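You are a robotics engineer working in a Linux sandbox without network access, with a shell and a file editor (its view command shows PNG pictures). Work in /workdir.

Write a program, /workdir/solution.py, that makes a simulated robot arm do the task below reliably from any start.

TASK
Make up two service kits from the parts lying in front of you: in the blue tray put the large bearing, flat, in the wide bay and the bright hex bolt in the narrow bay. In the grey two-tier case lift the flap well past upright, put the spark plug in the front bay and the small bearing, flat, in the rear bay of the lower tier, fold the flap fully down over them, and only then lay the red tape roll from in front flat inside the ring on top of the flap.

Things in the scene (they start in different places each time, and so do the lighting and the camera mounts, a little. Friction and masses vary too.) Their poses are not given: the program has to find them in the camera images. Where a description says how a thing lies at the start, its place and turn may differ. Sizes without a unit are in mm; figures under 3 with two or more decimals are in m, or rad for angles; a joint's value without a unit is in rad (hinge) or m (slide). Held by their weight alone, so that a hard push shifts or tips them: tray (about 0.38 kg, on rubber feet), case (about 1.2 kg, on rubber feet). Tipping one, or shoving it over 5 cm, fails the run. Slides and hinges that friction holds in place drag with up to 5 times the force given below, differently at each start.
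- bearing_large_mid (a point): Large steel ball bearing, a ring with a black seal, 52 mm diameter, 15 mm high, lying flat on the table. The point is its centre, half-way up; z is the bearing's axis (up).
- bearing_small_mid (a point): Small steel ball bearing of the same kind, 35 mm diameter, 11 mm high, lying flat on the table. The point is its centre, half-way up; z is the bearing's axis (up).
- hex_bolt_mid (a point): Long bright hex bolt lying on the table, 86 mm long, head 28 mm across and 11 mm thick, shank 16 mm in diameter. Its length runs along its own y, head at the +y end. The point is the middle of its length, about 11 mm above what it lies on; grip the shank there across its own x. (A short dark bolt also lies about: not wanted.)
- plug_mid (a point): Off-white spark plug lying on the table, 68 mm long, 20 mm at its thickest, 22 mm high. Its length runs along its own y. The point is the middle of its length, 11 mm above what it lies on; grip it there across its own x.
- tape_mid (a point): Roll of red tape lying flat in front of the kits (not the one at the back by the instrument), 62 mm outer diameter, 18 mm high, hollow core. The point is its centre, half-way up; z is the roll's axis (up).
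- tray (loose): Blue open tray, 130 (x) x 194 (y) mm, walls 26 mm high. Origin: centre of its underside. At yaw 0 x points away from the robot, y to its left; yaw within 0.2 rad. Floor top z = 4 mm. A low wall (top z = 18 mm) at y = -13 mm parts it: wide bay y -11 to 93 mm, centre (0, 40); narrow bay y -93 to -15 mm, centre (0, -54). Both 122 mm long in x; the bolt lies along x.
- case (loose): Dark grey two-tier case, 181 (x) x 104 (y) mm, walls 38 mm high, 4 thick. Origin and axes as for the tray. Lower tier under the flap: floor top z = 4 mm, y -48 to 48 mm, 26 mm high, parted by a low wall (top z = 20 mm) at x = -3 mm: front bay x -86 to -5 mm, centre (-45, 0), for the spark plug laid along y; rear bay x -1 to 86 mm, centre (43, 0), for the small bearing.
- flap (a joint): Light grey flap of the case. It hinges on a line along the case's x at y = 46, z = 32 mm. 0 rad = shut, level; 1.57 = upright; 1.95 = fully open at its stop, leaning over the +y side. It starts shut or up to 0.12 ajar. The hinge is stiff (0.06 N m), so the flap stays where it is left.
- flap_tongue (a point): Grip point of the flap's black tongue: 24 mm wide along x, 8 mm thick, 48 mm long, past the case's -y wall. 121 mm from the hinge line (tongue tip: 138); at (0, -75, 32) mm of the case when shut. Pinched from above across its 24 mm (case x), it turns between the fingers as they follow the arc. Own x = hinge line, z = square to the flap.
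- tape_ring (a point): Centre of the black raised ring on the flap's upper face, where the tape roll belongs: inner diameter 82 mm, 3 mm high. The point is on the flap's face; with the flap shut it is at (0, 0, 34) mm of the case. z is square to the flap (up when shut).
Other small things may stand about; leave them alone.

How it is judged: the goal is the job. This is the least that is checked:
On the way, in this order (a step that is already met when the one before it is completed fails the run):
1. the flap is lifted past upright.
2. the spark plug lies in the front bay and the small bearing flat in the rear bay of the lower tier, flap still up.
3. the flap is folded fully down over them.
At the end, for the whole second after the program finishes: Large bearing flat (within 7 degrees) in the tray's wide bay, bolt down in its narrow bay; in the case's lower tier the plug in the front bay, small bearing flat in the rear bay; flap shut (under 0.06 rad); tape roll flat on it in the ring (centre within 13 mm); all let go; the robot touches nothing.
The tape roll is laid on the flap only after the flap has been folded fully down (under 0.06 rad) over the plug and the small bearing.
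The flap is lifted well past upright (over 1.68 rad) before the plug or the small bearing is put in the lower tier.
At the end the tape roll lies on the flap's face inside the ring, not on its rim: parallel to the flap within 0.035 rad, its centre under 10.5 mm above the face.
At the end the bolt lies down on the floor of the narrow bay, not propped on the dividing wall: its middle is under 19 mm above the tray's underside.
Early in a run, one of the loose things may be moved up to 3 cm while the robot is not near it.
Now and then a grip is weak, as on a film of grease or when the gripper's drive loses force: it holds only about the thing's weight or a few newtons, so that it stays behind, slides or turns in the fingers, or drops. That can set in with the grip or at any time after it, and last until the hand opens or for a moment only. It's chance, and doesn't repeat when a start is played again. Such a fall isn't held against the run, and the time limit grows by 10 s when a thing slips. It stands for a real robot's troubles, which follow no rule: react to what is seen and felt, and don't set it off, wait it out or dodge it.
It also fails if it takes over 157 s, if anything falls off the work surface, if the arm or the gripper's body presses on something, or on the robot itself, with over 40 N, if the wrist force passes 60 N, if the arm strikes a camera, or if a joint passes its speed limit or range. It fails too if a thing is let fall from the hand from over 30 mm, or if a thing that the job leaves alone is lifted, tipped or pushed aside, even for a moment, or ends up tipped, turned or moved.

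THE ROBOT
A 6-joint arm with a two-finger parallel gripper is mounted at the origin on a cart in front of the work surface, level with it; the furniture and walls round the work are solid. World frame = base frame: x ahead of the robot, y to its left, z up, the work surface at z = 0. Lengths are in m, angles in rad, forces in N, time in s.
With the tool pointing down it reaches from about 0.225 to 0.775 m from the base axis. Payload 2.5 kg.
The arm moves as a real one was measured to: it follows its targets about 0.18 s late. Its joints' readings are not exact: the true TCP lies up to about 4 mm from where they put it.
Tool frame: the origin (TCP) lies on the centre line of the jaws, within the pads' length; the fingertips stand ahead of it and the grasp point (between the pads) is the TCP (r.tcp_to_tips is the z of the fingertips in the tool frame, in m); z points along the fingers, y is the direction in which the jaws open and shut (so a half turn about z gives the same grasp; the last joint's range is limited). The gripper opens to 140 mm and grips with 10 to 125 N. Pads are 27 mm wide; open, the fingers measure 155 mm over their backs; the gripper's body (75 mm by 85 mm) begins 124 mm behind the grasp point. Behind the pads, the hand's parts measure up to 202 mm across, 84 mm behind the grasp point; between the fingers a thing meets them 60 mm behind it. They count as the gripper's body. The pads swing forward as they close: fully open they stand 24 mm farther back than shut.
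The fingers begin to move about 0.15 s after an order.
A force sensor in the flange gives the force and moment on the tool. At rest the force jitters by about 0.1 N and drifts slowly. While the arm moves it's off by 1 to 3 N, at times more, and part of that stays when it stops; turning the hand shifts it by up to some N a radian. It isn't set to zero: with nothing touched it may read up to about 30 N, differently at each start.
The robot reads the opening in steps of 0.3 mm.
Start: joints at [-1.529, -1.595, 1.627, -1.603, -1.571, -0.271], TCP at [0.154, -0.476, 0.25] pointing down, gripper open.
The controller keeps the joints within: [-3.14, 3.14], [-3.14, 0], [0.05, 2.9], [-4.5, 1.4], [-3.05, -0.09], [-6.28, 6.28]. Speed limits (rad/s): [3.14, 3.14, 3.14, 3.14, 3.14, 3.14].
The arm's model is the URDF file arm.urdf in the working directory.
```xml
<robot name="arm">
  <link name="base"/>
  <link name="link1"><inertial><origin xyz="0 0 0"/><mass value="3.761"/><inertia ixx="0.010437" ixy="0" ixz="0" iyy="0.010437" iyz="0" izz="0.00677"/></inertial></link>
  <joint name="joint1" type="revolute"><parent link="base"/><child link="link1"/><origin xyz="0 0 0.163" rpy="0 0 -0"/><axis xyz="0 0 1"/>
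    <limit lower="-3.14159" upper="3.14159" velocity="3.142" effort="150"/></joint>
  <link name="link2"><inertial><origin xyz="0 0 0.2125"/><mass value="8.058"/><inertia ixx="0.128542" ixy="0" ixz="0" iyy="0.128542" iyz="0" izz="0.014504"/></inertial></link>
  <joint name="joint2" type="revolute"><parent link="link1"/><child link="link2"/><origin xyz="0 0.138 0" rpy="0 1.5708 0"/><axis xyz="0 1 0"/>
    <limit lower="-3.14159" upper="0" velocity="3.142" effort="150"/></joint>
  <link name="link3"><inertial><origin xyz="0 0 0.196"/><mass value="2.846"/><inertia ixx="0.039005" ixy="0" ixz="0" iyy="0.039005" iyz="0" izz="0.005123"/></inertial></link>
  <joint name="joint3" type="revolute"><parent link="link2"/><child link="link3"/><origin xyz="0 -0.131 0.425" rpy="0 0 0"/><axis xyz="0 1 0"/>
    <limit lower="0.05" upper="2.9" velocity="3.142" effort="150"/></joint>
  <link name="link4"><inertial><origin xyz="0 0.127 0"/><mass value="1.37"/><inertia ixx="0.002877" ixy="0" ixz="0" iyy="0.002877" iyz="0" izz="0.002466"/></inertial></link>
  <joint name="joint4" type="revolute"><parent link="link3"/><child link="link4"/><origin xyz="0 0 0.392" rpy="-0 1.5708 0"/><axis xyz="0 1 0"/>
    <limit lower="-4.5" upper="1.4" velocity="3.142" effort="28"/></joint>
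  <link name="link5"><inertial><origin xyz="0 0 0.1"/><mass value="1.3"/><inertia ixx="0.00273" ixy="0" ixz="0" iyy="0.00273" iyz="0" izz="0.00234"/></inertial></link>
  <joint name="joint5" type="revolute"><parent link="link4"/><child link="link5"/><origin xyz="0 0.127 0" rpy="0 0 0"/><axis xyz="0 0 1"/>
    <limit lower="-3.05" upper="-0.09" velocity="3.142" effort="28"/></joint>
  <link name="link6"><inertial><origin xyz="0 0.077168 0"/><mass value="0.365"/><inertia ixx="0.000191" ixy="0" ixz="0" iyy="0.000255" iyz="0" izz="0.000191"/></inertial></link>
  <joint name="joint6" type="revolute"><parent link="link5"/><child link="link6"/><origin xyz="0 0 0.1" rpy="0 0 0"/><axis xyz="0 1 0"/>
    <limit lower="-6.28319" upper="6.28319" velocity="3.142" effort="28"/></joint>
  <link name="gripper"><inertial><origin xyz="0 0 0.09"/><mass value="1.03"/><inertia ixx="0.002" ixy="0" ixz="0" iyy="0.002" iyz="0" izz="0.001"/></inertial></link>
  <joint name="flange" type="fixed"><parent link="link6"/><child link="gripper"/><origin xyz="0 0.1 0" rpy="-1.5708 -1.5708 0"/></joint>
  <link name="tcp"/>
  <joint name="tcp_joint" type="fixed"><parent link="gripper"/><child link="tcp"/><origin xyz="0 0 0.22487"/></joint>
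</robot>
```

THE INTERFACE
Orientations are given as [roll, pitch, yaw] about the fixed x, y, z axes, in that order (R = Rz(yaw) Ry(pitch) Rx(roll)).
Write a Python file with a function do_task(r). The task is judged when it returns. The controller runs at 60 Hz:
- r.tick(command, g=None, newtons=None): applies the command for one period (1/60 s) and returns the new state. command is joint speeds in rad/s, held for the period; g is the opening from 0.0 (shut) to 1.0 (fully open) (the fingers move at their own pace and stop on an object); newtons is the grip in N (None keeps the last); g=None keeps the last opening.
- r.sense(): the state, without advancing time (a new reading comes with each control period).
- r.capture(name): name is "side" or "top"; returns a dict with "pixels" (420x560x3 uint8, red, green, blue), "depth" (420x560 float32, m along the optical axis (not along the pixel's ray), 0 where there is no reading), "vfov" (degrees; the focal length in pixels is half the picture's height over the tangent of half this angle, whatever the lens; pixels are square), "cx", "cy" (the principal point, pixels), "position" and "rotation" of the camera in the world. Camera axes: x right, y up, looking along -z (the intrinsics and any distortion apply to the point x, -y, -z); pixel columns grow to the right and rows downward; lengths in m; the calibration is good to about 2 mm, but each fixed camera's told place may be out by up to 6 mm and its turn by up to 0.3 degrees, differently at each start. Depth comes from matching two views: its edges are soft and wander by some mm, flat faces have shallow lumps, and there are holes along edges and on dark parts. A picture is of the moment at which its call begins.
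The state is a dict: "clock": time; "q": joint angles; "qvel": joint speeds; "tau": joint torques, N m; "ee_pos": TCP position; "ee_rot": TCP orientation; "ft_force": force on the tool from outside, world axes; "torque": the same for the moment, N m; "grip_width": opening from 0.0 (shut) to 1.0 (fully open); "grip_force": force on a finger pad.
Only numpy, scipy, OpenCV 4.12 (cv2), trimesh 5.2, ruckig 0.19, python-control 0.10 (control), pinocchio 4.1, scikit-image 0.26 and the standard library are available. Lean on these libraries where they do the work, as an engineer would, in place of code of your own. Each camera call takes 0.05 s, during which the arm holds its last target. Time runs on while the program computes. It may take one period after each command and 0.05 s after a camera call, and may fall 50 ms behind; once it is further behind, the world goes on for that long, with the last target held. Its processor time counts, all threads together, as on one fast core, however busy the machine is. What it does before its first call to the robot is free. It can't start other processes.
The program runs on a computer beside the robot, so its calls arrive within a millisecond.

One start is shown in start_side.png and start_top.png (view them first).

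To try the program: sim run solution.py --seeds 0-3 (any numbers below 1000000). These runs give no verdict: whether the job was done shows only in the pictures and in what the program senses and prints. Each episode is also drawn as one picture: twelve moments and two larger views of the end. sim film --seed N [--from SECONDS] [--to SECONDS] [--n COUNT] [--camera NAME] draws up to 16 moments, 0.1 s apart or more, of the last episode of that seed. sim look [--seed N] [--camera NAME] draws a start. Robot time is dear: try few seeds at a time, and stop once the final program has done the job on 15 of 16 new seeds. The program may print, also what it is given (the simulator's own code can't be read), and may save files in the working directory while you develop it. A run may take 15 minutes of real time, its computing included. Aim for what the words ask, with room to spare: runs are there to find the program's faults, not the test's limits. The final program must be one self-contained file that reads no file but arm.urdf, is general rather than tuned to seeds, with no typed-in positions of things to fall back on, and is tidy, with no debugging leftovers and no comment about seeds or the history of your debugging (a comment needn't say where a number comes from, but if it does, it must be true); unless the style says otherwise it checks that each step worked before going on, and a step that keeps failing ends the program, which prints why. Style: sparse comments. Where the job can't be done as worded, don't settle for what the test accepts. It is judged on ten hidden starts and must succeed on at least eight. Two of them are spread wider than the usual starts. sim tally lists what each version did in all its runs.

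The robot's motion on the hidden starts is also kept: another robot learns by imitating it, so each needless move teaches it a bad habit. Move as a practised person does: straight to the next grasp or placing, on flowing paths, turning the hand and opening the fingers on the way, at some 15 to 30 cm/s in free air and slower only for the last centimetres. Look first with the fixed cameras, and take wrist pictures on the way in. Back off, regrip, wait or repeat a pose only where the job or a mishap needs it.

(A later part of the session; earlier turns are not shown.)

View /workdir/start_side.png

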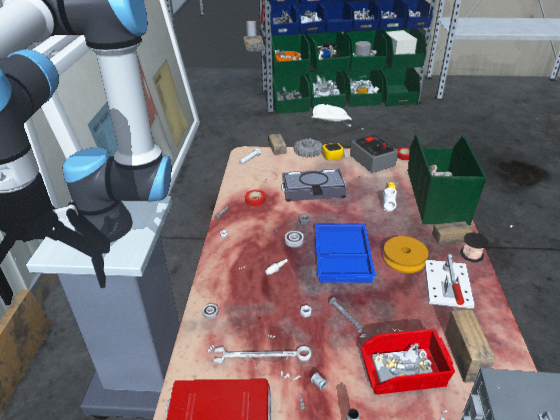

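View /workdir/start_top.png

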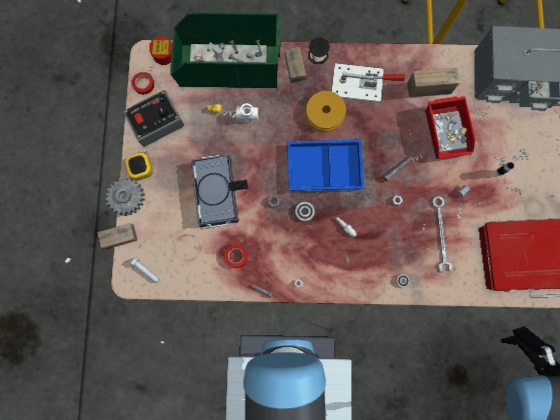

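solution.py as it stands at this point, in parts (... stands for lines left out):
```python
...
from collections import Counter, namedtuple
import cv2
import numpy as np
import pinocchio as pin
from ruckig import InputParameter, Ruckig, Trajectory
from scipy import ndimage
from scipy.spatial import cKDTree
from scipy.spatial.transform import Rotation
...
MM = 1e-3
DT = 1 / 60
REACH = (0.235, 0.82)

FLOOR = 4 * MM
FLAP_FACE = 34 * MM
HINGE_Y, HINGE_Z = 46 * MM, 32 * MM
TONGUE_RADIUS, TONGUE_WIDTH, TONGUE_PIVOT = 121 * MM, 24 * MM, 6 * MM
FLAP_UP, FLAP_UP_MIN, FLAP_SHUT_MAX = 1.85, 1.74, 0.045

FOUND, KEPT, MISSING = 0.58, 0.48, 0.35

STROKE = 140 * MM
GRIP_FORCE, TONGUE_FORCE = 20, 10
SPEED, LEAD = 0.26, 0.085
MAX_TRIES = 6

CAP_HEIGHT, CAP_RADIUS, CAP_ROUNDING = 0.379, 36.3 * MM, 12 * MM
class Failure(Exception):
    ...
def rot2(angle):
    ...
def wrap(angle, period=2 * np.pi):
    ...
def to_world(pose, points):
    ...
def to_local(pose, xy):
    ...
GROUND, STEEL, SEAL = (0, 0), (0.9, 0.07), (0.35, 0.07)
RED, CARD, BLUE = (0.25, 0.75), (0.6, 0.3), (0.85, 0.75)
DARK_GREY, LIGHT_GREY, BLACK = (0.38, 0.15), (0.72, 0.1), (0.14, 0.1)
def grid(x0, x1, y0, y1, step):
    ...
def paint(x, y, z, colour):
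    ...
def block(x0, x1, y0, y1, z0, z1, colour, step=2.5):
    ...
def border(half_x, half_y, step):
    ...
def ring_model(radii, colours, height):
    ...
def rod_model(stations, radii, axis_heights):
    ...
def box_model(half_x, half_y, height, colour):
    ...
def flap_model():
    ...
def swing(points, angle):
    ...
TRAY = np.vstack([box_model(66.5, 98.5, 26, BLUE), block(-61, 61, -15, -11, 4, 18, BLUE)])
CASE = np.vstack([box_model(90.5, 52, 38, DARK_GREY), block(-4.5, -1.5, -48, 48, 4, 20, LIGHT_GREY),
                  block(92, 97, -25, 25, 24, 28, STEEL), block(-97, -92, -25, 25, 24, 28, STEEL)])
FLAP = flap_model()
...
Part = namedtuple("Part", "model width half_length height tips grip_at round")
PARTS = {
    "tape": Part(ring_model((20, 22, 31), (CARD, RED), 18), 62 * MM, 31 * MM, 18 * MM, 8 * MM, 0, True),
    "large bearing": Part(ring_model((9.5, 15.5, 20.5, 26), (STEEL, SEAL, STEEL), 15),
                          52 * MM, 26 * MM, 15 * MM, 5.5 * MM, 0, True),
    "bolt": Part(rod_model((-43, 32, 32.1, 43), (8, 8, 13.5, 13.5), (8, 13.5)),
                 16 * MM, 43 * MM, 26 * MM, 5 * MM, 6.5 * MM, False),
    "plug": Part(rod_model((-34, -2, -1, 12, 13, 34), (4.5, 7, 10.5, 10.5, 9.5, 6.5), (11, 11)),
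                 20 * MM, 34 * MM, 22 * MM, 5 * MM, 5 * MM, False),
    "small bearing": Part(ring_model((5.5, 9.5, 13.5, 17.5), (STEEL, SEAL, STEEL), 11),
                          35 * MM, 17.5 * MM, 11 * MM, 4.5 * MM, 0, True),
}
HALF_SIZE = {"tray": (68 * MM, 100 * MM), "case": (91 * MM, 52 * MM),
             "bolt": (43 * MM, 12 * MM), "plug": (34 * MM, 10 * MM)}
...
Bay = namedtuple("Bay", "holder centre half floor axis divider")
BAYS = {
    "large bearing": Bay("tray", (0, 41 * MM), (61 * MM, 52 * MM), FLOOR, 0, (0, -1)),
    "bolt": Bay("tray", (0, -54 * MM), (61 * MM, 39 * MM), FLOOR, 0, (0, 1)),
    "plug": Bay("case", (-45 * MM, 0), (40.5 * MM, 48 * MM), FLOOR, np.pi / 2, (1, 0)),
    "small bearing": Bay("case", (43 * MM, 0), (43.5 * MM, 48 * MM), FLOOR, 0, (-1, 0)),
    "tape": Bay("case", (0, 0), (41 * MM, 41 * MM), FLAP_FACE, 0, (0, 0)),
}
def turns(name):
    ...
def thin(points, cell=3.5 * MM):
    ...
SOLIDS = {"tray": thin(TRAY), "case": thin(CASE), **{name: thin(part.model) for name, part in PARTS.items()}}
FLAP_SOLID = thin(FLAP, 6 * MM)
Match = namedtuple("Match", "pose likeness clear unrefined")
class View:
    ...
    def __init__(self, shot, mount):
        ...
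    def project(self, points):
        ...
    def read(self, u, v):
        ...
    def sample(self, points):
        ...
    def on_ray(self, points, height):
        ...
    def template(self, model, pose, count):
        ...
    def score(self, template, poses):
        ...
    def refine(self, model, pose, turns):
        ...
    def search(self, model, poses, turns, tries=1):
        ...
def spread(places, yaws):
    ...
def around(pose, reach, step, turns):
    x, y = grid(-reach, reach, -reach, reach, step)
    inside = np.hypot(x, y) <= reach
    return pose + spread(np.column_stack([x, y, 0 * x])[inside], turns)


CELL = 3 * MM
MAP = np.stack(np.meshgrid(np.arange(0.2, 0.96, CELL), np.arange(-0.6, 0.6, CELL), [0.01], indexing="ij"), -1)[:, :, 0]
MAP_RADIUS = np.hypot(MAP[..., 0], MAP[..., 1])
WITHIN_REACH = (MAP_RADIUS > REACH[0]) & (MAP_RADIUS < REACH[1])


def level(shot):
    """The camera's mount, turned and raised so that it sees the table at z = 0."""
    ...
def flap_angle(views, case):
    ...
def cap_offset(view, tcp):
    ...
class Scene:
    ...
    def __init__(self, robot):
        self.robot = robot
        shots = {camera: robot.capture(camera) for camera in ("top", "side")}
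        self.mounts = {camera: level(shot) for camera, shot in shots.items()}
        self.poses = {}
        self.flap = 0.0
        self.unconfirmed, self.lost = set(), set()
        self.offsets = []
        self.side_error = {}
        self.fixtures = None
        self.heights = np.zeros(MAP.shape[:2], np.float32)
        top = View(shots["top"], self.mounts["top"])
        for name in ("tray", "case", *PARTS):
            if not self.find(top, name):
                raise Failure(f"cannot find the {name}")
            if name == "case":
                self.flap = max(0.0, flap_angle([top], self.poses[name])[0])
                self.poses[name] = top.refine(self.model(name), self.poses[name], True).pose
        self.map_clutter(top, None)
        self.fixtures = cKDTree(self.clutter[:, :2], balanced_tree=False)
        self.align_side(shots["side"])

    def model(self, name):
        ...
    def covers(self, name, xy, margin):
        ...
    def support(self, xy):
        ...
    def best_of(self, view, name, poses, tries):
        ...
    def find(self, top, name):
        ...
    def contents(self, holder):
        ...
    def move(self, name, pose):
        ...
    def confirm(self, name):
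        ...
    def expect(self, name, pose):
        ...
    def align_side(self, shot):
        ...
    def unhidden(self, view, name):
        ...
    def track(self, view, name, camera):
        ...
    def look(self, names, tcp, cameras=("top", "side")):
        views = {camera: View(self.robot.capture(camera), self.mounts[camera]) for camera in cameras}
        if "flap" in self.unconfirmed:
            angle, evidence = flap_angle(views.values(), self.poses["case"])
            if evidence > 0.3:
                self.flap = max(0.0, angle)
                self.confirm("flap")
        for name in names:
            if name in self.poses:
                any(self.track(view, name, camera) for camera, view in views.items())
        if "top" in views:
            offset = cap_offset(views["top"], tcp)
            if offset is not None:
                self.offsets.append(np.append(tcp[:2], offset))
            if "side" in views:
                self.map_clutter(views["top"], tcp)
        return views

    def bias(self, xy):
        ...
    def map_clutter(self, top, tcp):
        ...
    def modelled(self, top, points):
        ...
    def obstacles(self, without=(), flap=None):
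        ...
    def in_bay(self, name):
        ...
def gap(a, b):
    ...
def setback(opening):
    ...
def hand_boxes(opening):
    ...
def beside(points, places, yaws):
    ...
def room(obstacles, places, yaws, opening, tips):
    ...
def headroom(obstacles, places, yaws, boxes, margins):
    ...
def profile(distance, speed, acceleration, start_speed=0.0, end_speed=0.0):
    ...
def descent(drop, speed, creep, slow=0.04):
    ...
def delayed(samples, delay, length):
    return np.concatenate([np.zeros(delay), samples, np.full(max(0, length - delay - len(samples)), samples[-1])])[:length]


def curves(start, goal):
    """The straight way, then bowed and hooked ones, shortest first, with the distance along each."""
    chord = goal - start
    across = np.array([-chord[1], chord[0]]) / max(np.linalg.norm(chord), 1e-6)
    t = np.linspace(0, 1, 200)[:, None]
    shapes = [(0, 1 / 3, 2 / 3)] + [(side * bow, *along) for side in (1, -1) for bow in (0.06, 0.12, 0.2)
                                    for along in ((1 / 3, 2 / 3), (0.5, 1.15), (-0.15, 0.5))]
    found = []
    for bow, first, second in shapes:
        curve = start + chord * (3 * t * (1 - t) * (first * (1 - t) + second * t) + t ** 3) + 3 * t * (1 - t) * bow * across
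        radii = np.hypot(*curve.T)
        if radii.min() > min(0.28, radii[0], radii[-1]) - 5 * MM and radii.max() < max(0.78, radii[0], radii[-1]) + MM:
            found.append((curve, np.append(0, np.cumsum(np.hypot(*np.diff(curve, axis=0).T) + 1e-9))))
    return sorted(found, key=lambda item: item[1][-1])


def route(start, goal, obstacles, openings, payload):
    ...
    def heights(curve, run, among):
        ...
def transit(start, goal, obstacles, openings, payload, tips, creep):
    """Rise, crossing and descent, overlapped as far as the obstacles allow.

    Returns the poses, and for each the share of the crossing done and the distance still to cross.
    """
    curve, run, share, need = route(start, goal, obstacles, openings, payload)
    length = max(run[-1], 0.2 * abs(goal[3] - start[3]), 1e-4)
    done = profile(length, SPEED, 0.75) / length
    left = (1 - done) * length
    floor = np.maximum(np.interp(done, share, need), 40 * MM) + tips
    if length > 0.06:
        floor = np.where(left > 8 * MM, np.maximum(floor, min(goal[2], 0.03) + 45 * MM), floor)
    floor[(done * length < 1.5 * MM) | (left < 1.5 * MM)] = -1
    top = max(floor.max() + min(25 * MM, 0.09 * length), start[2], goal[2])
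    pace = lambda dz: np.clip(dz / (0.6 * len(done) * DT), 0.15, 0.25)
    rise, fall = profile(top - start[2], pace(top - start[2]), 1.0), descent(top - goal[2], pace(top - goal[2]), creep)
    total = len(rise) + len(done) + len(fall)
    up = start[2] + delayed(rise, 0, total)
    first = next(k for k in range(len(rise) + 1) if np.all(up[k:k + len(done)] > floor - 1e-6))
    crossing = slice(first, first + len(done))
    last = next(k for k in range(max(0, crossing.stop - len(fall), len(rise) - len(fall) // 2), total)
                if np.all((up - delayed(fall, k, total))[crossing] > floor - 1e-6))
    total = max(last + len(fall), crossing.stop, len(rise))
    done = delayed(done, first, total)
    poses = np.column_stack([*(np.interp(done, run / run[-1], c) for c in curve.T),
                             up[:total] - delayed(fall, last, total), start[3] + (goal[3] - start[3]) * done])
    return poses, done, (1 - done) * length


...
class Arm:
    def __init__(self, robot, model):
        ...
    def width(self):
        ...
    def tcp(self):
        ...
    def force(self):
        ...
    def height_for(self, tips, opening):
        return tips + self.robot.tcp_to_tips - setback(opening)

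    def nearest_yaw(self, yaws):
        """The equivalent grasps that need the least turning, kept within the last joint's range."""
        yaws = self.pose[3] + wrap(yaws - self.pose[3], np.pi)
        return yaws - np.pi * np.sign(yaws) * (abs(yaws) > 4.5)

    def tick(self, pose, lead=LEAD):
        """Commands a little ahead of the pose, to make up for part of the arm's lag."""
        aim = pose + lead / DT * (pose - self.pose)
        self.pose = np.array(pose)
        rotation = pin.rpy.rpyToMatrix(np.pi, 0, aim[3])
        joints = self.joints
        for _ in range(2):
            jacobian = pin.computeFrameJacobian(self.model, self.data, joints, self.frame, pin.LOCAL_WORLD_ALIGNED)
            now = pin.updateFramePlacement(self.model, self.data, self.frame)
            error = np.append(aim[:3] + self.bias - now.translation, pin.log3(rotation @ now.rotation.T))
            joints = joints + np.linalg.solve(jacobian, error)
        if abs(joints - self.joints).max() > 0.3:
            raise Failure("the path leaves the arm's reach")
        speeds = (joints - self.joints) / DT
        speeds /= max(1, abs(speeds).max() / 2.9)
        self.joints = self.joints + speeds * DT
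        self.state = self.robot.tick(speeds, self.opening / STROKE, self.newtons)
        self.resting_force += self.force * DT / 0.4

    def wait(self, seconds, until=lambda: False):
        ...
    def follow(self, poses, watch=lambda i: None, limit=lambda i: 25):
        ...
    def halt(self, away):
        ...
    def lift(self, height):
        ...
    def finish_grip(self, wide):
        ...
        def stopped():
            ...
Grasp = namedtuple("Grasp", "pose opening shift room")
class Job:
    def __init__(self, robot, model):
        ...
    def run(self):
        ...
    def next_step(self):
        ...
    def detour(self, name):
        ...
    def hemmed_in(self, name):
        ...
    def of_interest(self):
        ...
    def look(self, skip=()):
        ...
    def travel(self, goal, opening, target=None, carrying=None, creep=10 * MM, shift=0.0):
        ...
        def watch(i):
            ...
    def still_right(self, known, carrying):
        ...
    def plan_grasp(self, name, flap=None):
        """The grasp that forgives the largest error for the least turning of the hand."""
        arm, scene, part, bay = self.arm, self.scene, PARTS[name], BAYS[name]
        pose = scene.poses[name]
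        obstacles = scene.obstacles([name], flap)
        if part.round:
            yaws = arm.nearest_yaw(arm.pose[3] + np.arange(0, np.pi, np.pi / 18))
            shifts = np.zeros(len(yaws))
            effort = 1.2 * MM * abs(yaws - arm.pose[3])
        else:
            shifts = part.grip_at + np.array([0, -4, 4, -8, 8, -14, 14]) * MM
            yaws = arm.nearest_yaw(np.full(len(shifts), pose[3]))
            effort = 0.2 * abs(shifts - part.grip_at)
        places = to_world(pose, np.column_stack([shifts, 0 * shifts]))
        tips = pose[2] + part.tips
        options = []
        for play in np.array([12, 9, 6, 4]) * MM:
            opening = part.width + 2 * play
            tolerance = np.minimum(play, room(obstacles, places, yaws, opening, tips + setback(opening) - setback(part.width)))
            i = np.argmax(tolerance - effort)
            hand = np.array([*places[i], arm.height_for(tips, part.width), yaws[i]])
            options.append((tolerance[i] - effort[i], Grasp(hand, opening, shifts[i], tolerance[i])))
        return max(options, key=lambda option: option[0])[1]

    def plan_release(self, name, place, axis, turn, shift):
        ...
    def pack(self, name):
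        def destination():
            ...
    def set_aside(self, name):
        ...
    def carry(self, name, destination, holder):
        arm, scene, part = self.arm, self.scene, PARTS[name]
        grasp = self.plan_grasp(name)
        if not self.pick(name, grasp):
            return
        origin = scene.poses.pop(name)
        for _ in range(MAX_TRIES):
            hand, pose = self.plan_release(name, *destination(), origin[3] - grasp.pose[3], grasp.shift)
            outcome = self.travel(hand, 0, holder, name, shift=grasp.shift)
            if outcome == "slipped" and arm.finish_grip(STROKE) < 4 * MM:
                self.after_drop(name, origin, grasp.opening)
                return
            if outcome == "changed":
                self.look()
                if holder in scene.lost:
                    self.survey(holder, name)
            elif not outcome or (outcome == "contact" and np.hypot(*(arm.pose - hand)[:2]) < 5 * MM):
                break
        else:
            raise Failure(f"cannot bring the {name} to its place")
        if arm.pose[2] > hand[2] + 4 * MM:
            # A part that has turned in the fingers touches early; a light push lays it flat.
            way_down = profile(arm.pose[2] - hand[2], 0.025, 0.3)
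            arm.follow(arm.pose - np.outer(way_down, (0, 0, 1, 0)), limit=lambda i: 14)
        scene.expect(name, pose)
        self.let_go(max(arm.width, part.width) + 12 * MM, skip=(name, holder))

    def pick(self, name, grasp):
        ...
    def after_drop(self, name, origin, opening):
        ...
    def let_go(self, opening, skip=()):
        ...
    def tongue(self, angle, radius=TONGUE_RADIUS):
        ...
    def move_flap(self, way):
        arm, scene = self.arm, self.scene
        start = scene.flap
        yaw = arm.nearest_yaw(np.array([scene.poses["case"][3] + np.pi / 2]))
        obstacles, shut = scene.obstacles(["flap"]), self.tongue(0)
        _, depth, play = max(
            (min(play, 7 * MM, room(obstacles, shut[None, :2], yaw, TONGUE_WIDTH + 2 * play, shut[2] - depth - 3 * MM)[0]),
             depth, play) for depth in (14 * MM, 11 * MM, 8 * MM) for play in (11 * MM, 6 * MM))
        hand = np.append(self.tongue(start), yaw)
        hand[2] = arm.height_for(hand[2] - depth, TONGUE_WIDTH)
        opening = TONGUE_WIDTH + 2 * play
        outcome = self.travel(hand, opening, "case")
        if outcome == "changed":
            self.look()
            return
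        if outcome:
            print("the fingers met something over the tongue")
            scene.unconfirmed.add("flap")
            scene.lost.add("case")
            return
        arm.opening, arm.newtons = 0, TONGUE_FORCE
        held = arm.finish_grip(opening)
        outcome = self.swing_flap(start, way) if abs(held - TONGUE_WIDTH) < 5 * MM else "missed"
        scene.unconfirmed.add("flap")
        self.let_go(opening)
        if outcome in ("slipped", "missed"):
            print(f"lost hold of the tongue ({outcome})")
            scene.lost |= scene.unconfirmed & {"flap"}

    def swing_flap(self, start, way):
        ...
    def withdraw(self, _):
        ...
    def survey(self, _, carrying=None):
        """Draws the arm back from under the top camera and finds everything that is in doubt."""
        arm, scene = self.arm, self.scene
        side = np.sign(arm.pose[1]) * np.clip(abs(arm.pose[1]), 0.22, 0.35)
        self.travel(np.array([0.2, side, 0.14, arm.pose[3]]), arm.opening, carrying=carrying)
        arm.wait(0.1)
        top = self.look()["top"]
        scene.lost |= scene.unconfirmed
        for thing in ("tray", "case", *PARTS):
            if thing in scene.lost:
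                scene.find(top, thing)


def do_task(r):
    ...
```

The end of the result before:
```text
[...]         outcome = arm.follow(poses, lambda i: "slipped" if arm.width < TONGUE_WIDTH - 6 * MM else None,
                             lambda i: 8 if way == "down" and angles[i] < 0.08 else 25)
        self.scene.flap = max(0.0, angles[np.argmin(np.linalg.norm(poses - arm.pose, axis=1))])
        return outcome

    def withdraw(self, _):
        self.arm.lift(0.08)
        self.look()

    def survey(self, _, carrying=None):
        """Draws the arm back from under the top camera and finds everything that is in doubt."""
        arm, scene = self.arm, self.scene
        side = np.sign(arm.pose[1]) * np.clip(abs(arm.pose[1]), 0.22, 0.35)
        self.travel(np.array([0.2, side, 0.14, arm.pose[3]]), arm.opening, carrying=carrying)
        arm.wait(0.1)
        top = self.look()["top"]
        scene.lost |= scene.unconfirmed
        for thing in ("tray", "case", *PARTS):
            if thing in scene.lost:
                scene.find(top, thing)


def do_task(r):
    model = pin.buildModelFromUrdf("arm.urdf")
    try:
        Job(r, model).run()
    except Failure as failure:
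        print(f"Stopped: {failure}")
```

```bash
cd /workdir; python3 - <<'E'
s=open('solution.py').read()
def rep(a,b):
    global s
    assert s.count(a)==1,(a,s.count(a));s=s.replace(a,b)
rep('''        if "flap" in self.unconfirmed:
''','''        ajar = FLAP_SHUT_MAX < self.flap < 0.3
        if "flap" in self.unconfirmed or (ajar and "top" in views):
''')
rep("arm, scene, part, bay = self.arm, self.scene, PARTS[name], BAYS[name]","arm, scene, part = self.arm, self.scene, PARTS[name]")
rep("side = np.sign(arm.pose[1]) * np.clip(abs(arm.pose[1]), 0.22, 0.35)","side = np.copysign(np.clip(abs(arm.pose[1]), 0.22, 0.35), arm.pose[1])")
rep('''            tolerance = np.minimum(play, room(obstacles, places, yaws, opening, tips + setback(opening) - setback(part.width)))
''','''            open_tips = tips + setback(opening) - setback(part.width)
            tolerance = np.minimum(play, room(obstacles, places, yaws, opening, open_tips))
''')
a=s.index('        obstacles, shut = scene.obstacles(["flap"])');b=s.index('        outcome = self.travel(hand, opening, "case")')
s=s[:a]+'''        obstacles, shut = scene.obstacles(["flap"]), self.tongue(0)
        options = []
        for depth in (14 * MM, 11 * MM, 8 * MM):
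            for play in (11 * MM, 6 * MM):
                opening = TONGUE_WIDTH + 2 * play
                clearance = room(obstacles, shut[None, :2], yaw, opening, shut[2] - depth - 3 * MM)[0]
                options.append((min(play, clearance, 7 * MM), depth, opening))
        _, depth, opening = max(options)
        hand = np.append(self.tongue(start), yaw)
        hand[2] = arm.height_for(hand[2] - depth, TONGUE_WIDTH)
'''+s[b:]
rep('''MAP = np.stack(np.meshgrid(np.arange(0.2, 0.96, CELL), np.arange(-0.6, 0.6, CELL), [0.01], indexing="ij"), -1)[:, :, 0]''','''MAP = np.stack(np.broadcast_arrays(*np.ogrid[0.2:0.96:CELL, -0.6:0.6:CELL], 0.01), -1)''')
rep('''    return np.concatenate([np.zeros(delay), samples, np.full(max(0, length - delay - len(samples)), samples[-1])])[:length]''','''    return np.concatenate([np.zeros(delay), samples, np.full(length, samples[-1])])[:length]''')
rep('''        curve = start + chord * (3 * t * (1 - t) * (first * (1 - t) + second * t) + t ** 3) + 3 * t * (1 - t) * bow * across
''','''        curve = start + 3 * t * (1 - t) * (chord * (first * (1 - t) + second * t) + bow * across) + chord * t ** 3
''')
rep('''    pace = lambda dz: np.clip(dz / (0.6 * len(done) * DT), 0.15, 0.25)
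    rise, fall = profile(top - start[2], pace(top - start[2]), 1.0), descent(top - goal[2], pace(top - goal[2]), creep)
''','''    up_speed, down_speed = np.clip((top - np.array([start[2], goal[2]])) / (0.6 * len(done) * DT), 0.15, 0.25)
    rise, fall = profile(top - start[2], up_speed, 1.0), descent(top - goal[2], down_speed, creep)
''')
rep('''        self.unconfirmed, self.lost = set(), set()
        self.offsets = []
        self.side_error = {}
''','''        # unconfirmed: handled and not seen since; lost: to be searched for before going on.
        self.unconfirmed, self.lost = set(), set()
        self.offsets = []
        self.side_error = {}
''')
rep("FOUND, KEPT, MISSING =","# Likeness needed to move a part's estimate far, to accept it, and below which it is missing.\nFOUND, KEPT, MISSING =")
rep("def tick(self, pose, lead=LEAD):","def tick(self, pose, lead=LEAD):")
open('solution.py','w').write(s)
E
awk 'length>120{print FILENAME": "FNR}' solution.py
cat > injC.py <<'E'
exec(open('dev.py').read())
SH={'large bearing':(.018,-.022,0,.05),'bolt':(-.008,.012,0,0)}
def pk(o,s,name,g):
    x=o(s,name,g)
    if x and name in SH: s.scene.move('tray',s.scene.poses['tray']+SH.pop(name));say('INJECT tray')
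    return x
wrapm(Job,'pick',pk)
DROP={'tape','small bearing'}
def tv(o,s,goal,op,target=None,carrying=None,**k):
    a=s.arm;t=a.tick;n=[99]
    def tick(*x,**kk):
        n[0]+=1
        if carrying in DROP and np.hypot(*(a.pose-goal)[:2])<.002 and a.pose[2]-goal[2]<.045: DROP.discard(carrying);a.opening=a.width+.008;n[0]=0;say('INJECT drop')
        if n[0]==6:a.opening=0
        t(*x,**kk)
    a.tick=tick;r=o(s,goal,op,target,carrying,**k);del a.tick;return r
wrapm(Job,'travel',tv)
E
rm -r data/run_* data/log_* data/caps_*; sim run injC.py --seeds 9,10 | grep -v drawn; for f in data/log_*; do echo $f; grep -E "==|INJ|move [^N]|side tray|UNC|LOST" $f | cut -c1-140; done
```

```text
solution.py: 968
seed 9: ran (47.73 s, 1.05 s of it while the program computed)
  peaks (forces smoothed over 0.04 s; joint_speed as a share of its limit): {'wrist_N': 25.2, 'joint_speed': 0.6}
  printed:
    the small bearing slipped out
    job time 44.0 AUDIT tape-ring [ 1.7 -0.1] 0.84 ring-case [ 0.3 -0.4] flap 0.01 0.87 0.85
    large bearing [-0. -0.] True; bolt [-0.  0.] True; plug [-0. -0.] True; small bearing [ 4.3 -3.3] True; tape [0. 0.] True; [('small bearing', 1)] 2 aborts flap 0.00 27525_3565
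seed 10: ran (49.68 s, 0.88 s of it while the program computed)
  peaks (forces smoothed over 0.04 s; joint_speed as a share of its limit): {'wrist_N': 30.45, 'joint_speed': 0.34}
  printed:
    the small bearing slipped out
    job time 46.0 AUDIT tape-ring [-6.9 -1. ] 0.85 ring-case [6.4 1.5] flap 0.01 0.89 0.86
    large bearing [ 0.5 -0.5] True; bolt [-0.  0.] True; plug [ 0. -0.] True; small bearing [-9.4  0.3] True; tape [0. 0.] True; [('small bearing', 1)] 2 aborts flap 0.02 29026_3672
2 run
data/log_27525_3565.txt
0.77 == pack ('large bearing',)
3.85 INJECT tray
5.40    trk side tray  True  0.19/0.87 [-5.7  7.4  2.6] 0.75/0.85 [-18.5  26.   -2.4]
5.58   move changed T 2.3 zmax 93 end [647.5 -78.8  63.8 -72.1] short 36.0 dF [2.2 2.1 6.6] w 50.3
5.68    trk side tray  True  0.72/0.83 [-0.7  0.4 -0.3]
6.12    trk side tray  True  0.72/0.85 [-0.7  1.4 -0.3]
7.18 == pack ('bolt',)
8.53    trk side large bearing UNC True  0.82/1.00 [-1.5  3.   0. ] 0.84/1.00 [-1.  3.  0.]
9.72 INJECT tray
11.35    trk side tray  True  0.55/0.77 [ 4.3 -2.6  0.2] 0.75/0.80 [  7.5 -10.    0. ]
11.35    trk side large bearing UNC False  0.81/0.21 [-1.  5.  0.]
11.53   move changed T 2.4 zmax 97 end [ 645.3 -132.1   65.2    9. ] short 35.7 dF [2.9 4.  6. ] w 14.2
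11.63    trk side tray  True  0.74/0.71 [-0.7  2.4 -1.1]
11.63    trk top large bearing UNC True  0.83/0.77 [-0.5  1.   0. ]
11.95    trk side tray  True  0.74/0.71 [-0.7  3.4 -0.3]
13.02 == move_flap ('up',)
15.12    trk side bolt UNC True  0.87/1.00 [-1.5  0.5  0. ]
18.32 == pack ('small bearing',)
23.99 INJECT drop
24.39   move slipped T 2.9 zmax 107 end [639.3 291.8  41.3  80.5] short 13.1 dF [2.2 2.6 4.4] w 6.1
25.16    trk top small bearing UNC False LOST -0.00/1.00 [1.5 0.  0. ] 0.11/1.00 [-33.1  -4.5   0. ]
25.16    trk side small bearing UNC False LOST 0.07/1.00 [-5.  5.  0.] 0.28/1.00 [-27.6  -5.5   0. ]
25.43 == survey ('small bearing',)
27.89    trk top small bearing UNC False LOST -0.05/1.00 [1.5 0.  0. ] 0.22/1.00 [-30.6  -4.    0. ]
27.89    trk side small bearing UNC False LOST 0.09/1.00 [-3.5  0.5  0. ] 0.28/1.00 [-25.6  -6.9   0. ]
27.95 == pack ('plug',)
33.28 == move_flap ('down',)
34.38    trk side plug UNC True  0.75/1.00 [ 1.  -5.   2.6] 0.59/0.92 [ 4.  -1.5 15.6]
37.78   move contact T 2.4 zmax 158 end [583.8 217.3  29.6  79.7] short 7.5 dF [ 5.6  4.6 20.1] w 23.4
38.03 == pack ('tape',)
42.20 INJECT drop
42.58   move contact T 2.1 zmax 102 end [598.1 295.4  69.4  79.7] short 10.3 dF [ 5.3  2.2 27. ] w 58.9
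42.95   move contact T 0.7 zmax 69 end [598.6 295.5  69.3  79.7] short 10.3 dF [ 3.3  1.6 15.9] w 58.7
43.17 == withdraw ('tape',)
44.05    trk top tape UNC False  0.55/0.05 [2.  2.5 0. ]
44.05    trk side tape UNC True  0.77/1.00 [1.  0.5 0. ]
data/log_29026_3672.txt
0.62 == pack ('bolt',)
3.26 INJECT tray
5.84    trk side tray  True  0.52/0.79 [ 4.9 -6.3 -1.2] 0.68/0.81 [  7.  -12.5   0. ]
6.03   move changed T 3.4 zmax 108 end [620.6 138.   74.5  -4.5] short 45.0 dF [3.1 3.6 6.4] w 14.2
6.12    trk side tray  True  0.68/0.79 [ 0.9 -1.3 -0.4]
6.29    trk side tray  True  0.67/0.79 [ 0.9 -0.8 -0.4]
7.49 == pack ('large bearing',)
8.96    trk side bolt UNC True  0.85/1.00 [-2.5 -1.   0. ]
10.11 INJECT tray
11.88    trk side tray  True  0.20/0.94 [-5.1  3.7 -2.7] 0.74/0.92 [-17.5  21.5  -2.9]
11.88    trk side bolt UNC True  0.77/1.00 [-2.5 -1.   1.6]
12.06   move changed T 2.5 zmax 100 end [656.4 199.1  63.7  -4.1] short 35.9 dF [2.3 2.5 8. ] w 50.3
12.16    trk side tray  True  0.71/0.90 [-0.6 -2.3 -0.2]
12.53    trk side tray  True  0.70/0.91 [-0.6 -1.8  0.1]
13.59 == move_flap ('up',)
15.88    trk side large bearing UNC False  0.86/0.29 [-1.  -2.5  0. ]
19.01    trk top large bearing UNC True  0.85/1.00 [ 0.5 -0.5  0. ]
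19.09 == pack ('small bearing',)
24.34 INJECT drop
24.74   move slipped T 3.2 zmax 114 end [ 594.5 -110.2   39.8  -85.7] short 11.6 dF [3.1 3.1 5.2] w 6.1
25.52    trk top small bearing UNC False LOST 0.02/1.00 [ 5. -4.  0.] 0.14/1.00 [-24.7   9.4   0. ]
25.52    trk side small bearing UNC False LOST 0.15/1.00 [-5.  5.  0.] 0.32/1.00 [-23.7  13.3   0. ]
25.79 == survey ('small bearing',)
28.14    trk top small bearing UNC False LOST -0.01/1.00 [5.  1.5 0. ] 0.15/1.00 [-15.3  29.6   0. ]
28.14    trk side small bearing UNC False LOST 0.12/1.00 [2.5 5.  0. ] 0.27/1.00 [-12.4  31.6   0. ]
28.22 == pack ('plug',)
35.30 == move_flap ('down',)
36.40    trk side plug UNC True  0.86/0.94 [ 0.  -3.   0.7] 0.78/0.81 [ 0.  -1.5  0. ]
39.80   move contact T 2.4 zmax 158 end [ 558.2 -195.8   29.3  -86. ] short 7.2 dF [ 3.8  5.3 20.4] w 23.6
40.05 == pack ('tape',)
44.22 INJECT drop
44.60   move contact T 2.2 zmax 104 end [ 552.  -112.9   70.1  -86. ] short 11.0 dF [ 6.1  3.2 33.8] w 58.4
44.75   move contact T 0.7 zmax 70 end [ 553.3 -113.3   70.9  -86. ] short 11.9 dF [10.4  2.1 20.8] w 46.5
45.15 == withdraw ('tape',)
46.03    trk top tape UNC False  0.00/0.00 [0. 0. 0.]
46.03    trk side tape UNC True  0.84/1.00 [-0.5  1.5  0. ]
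```

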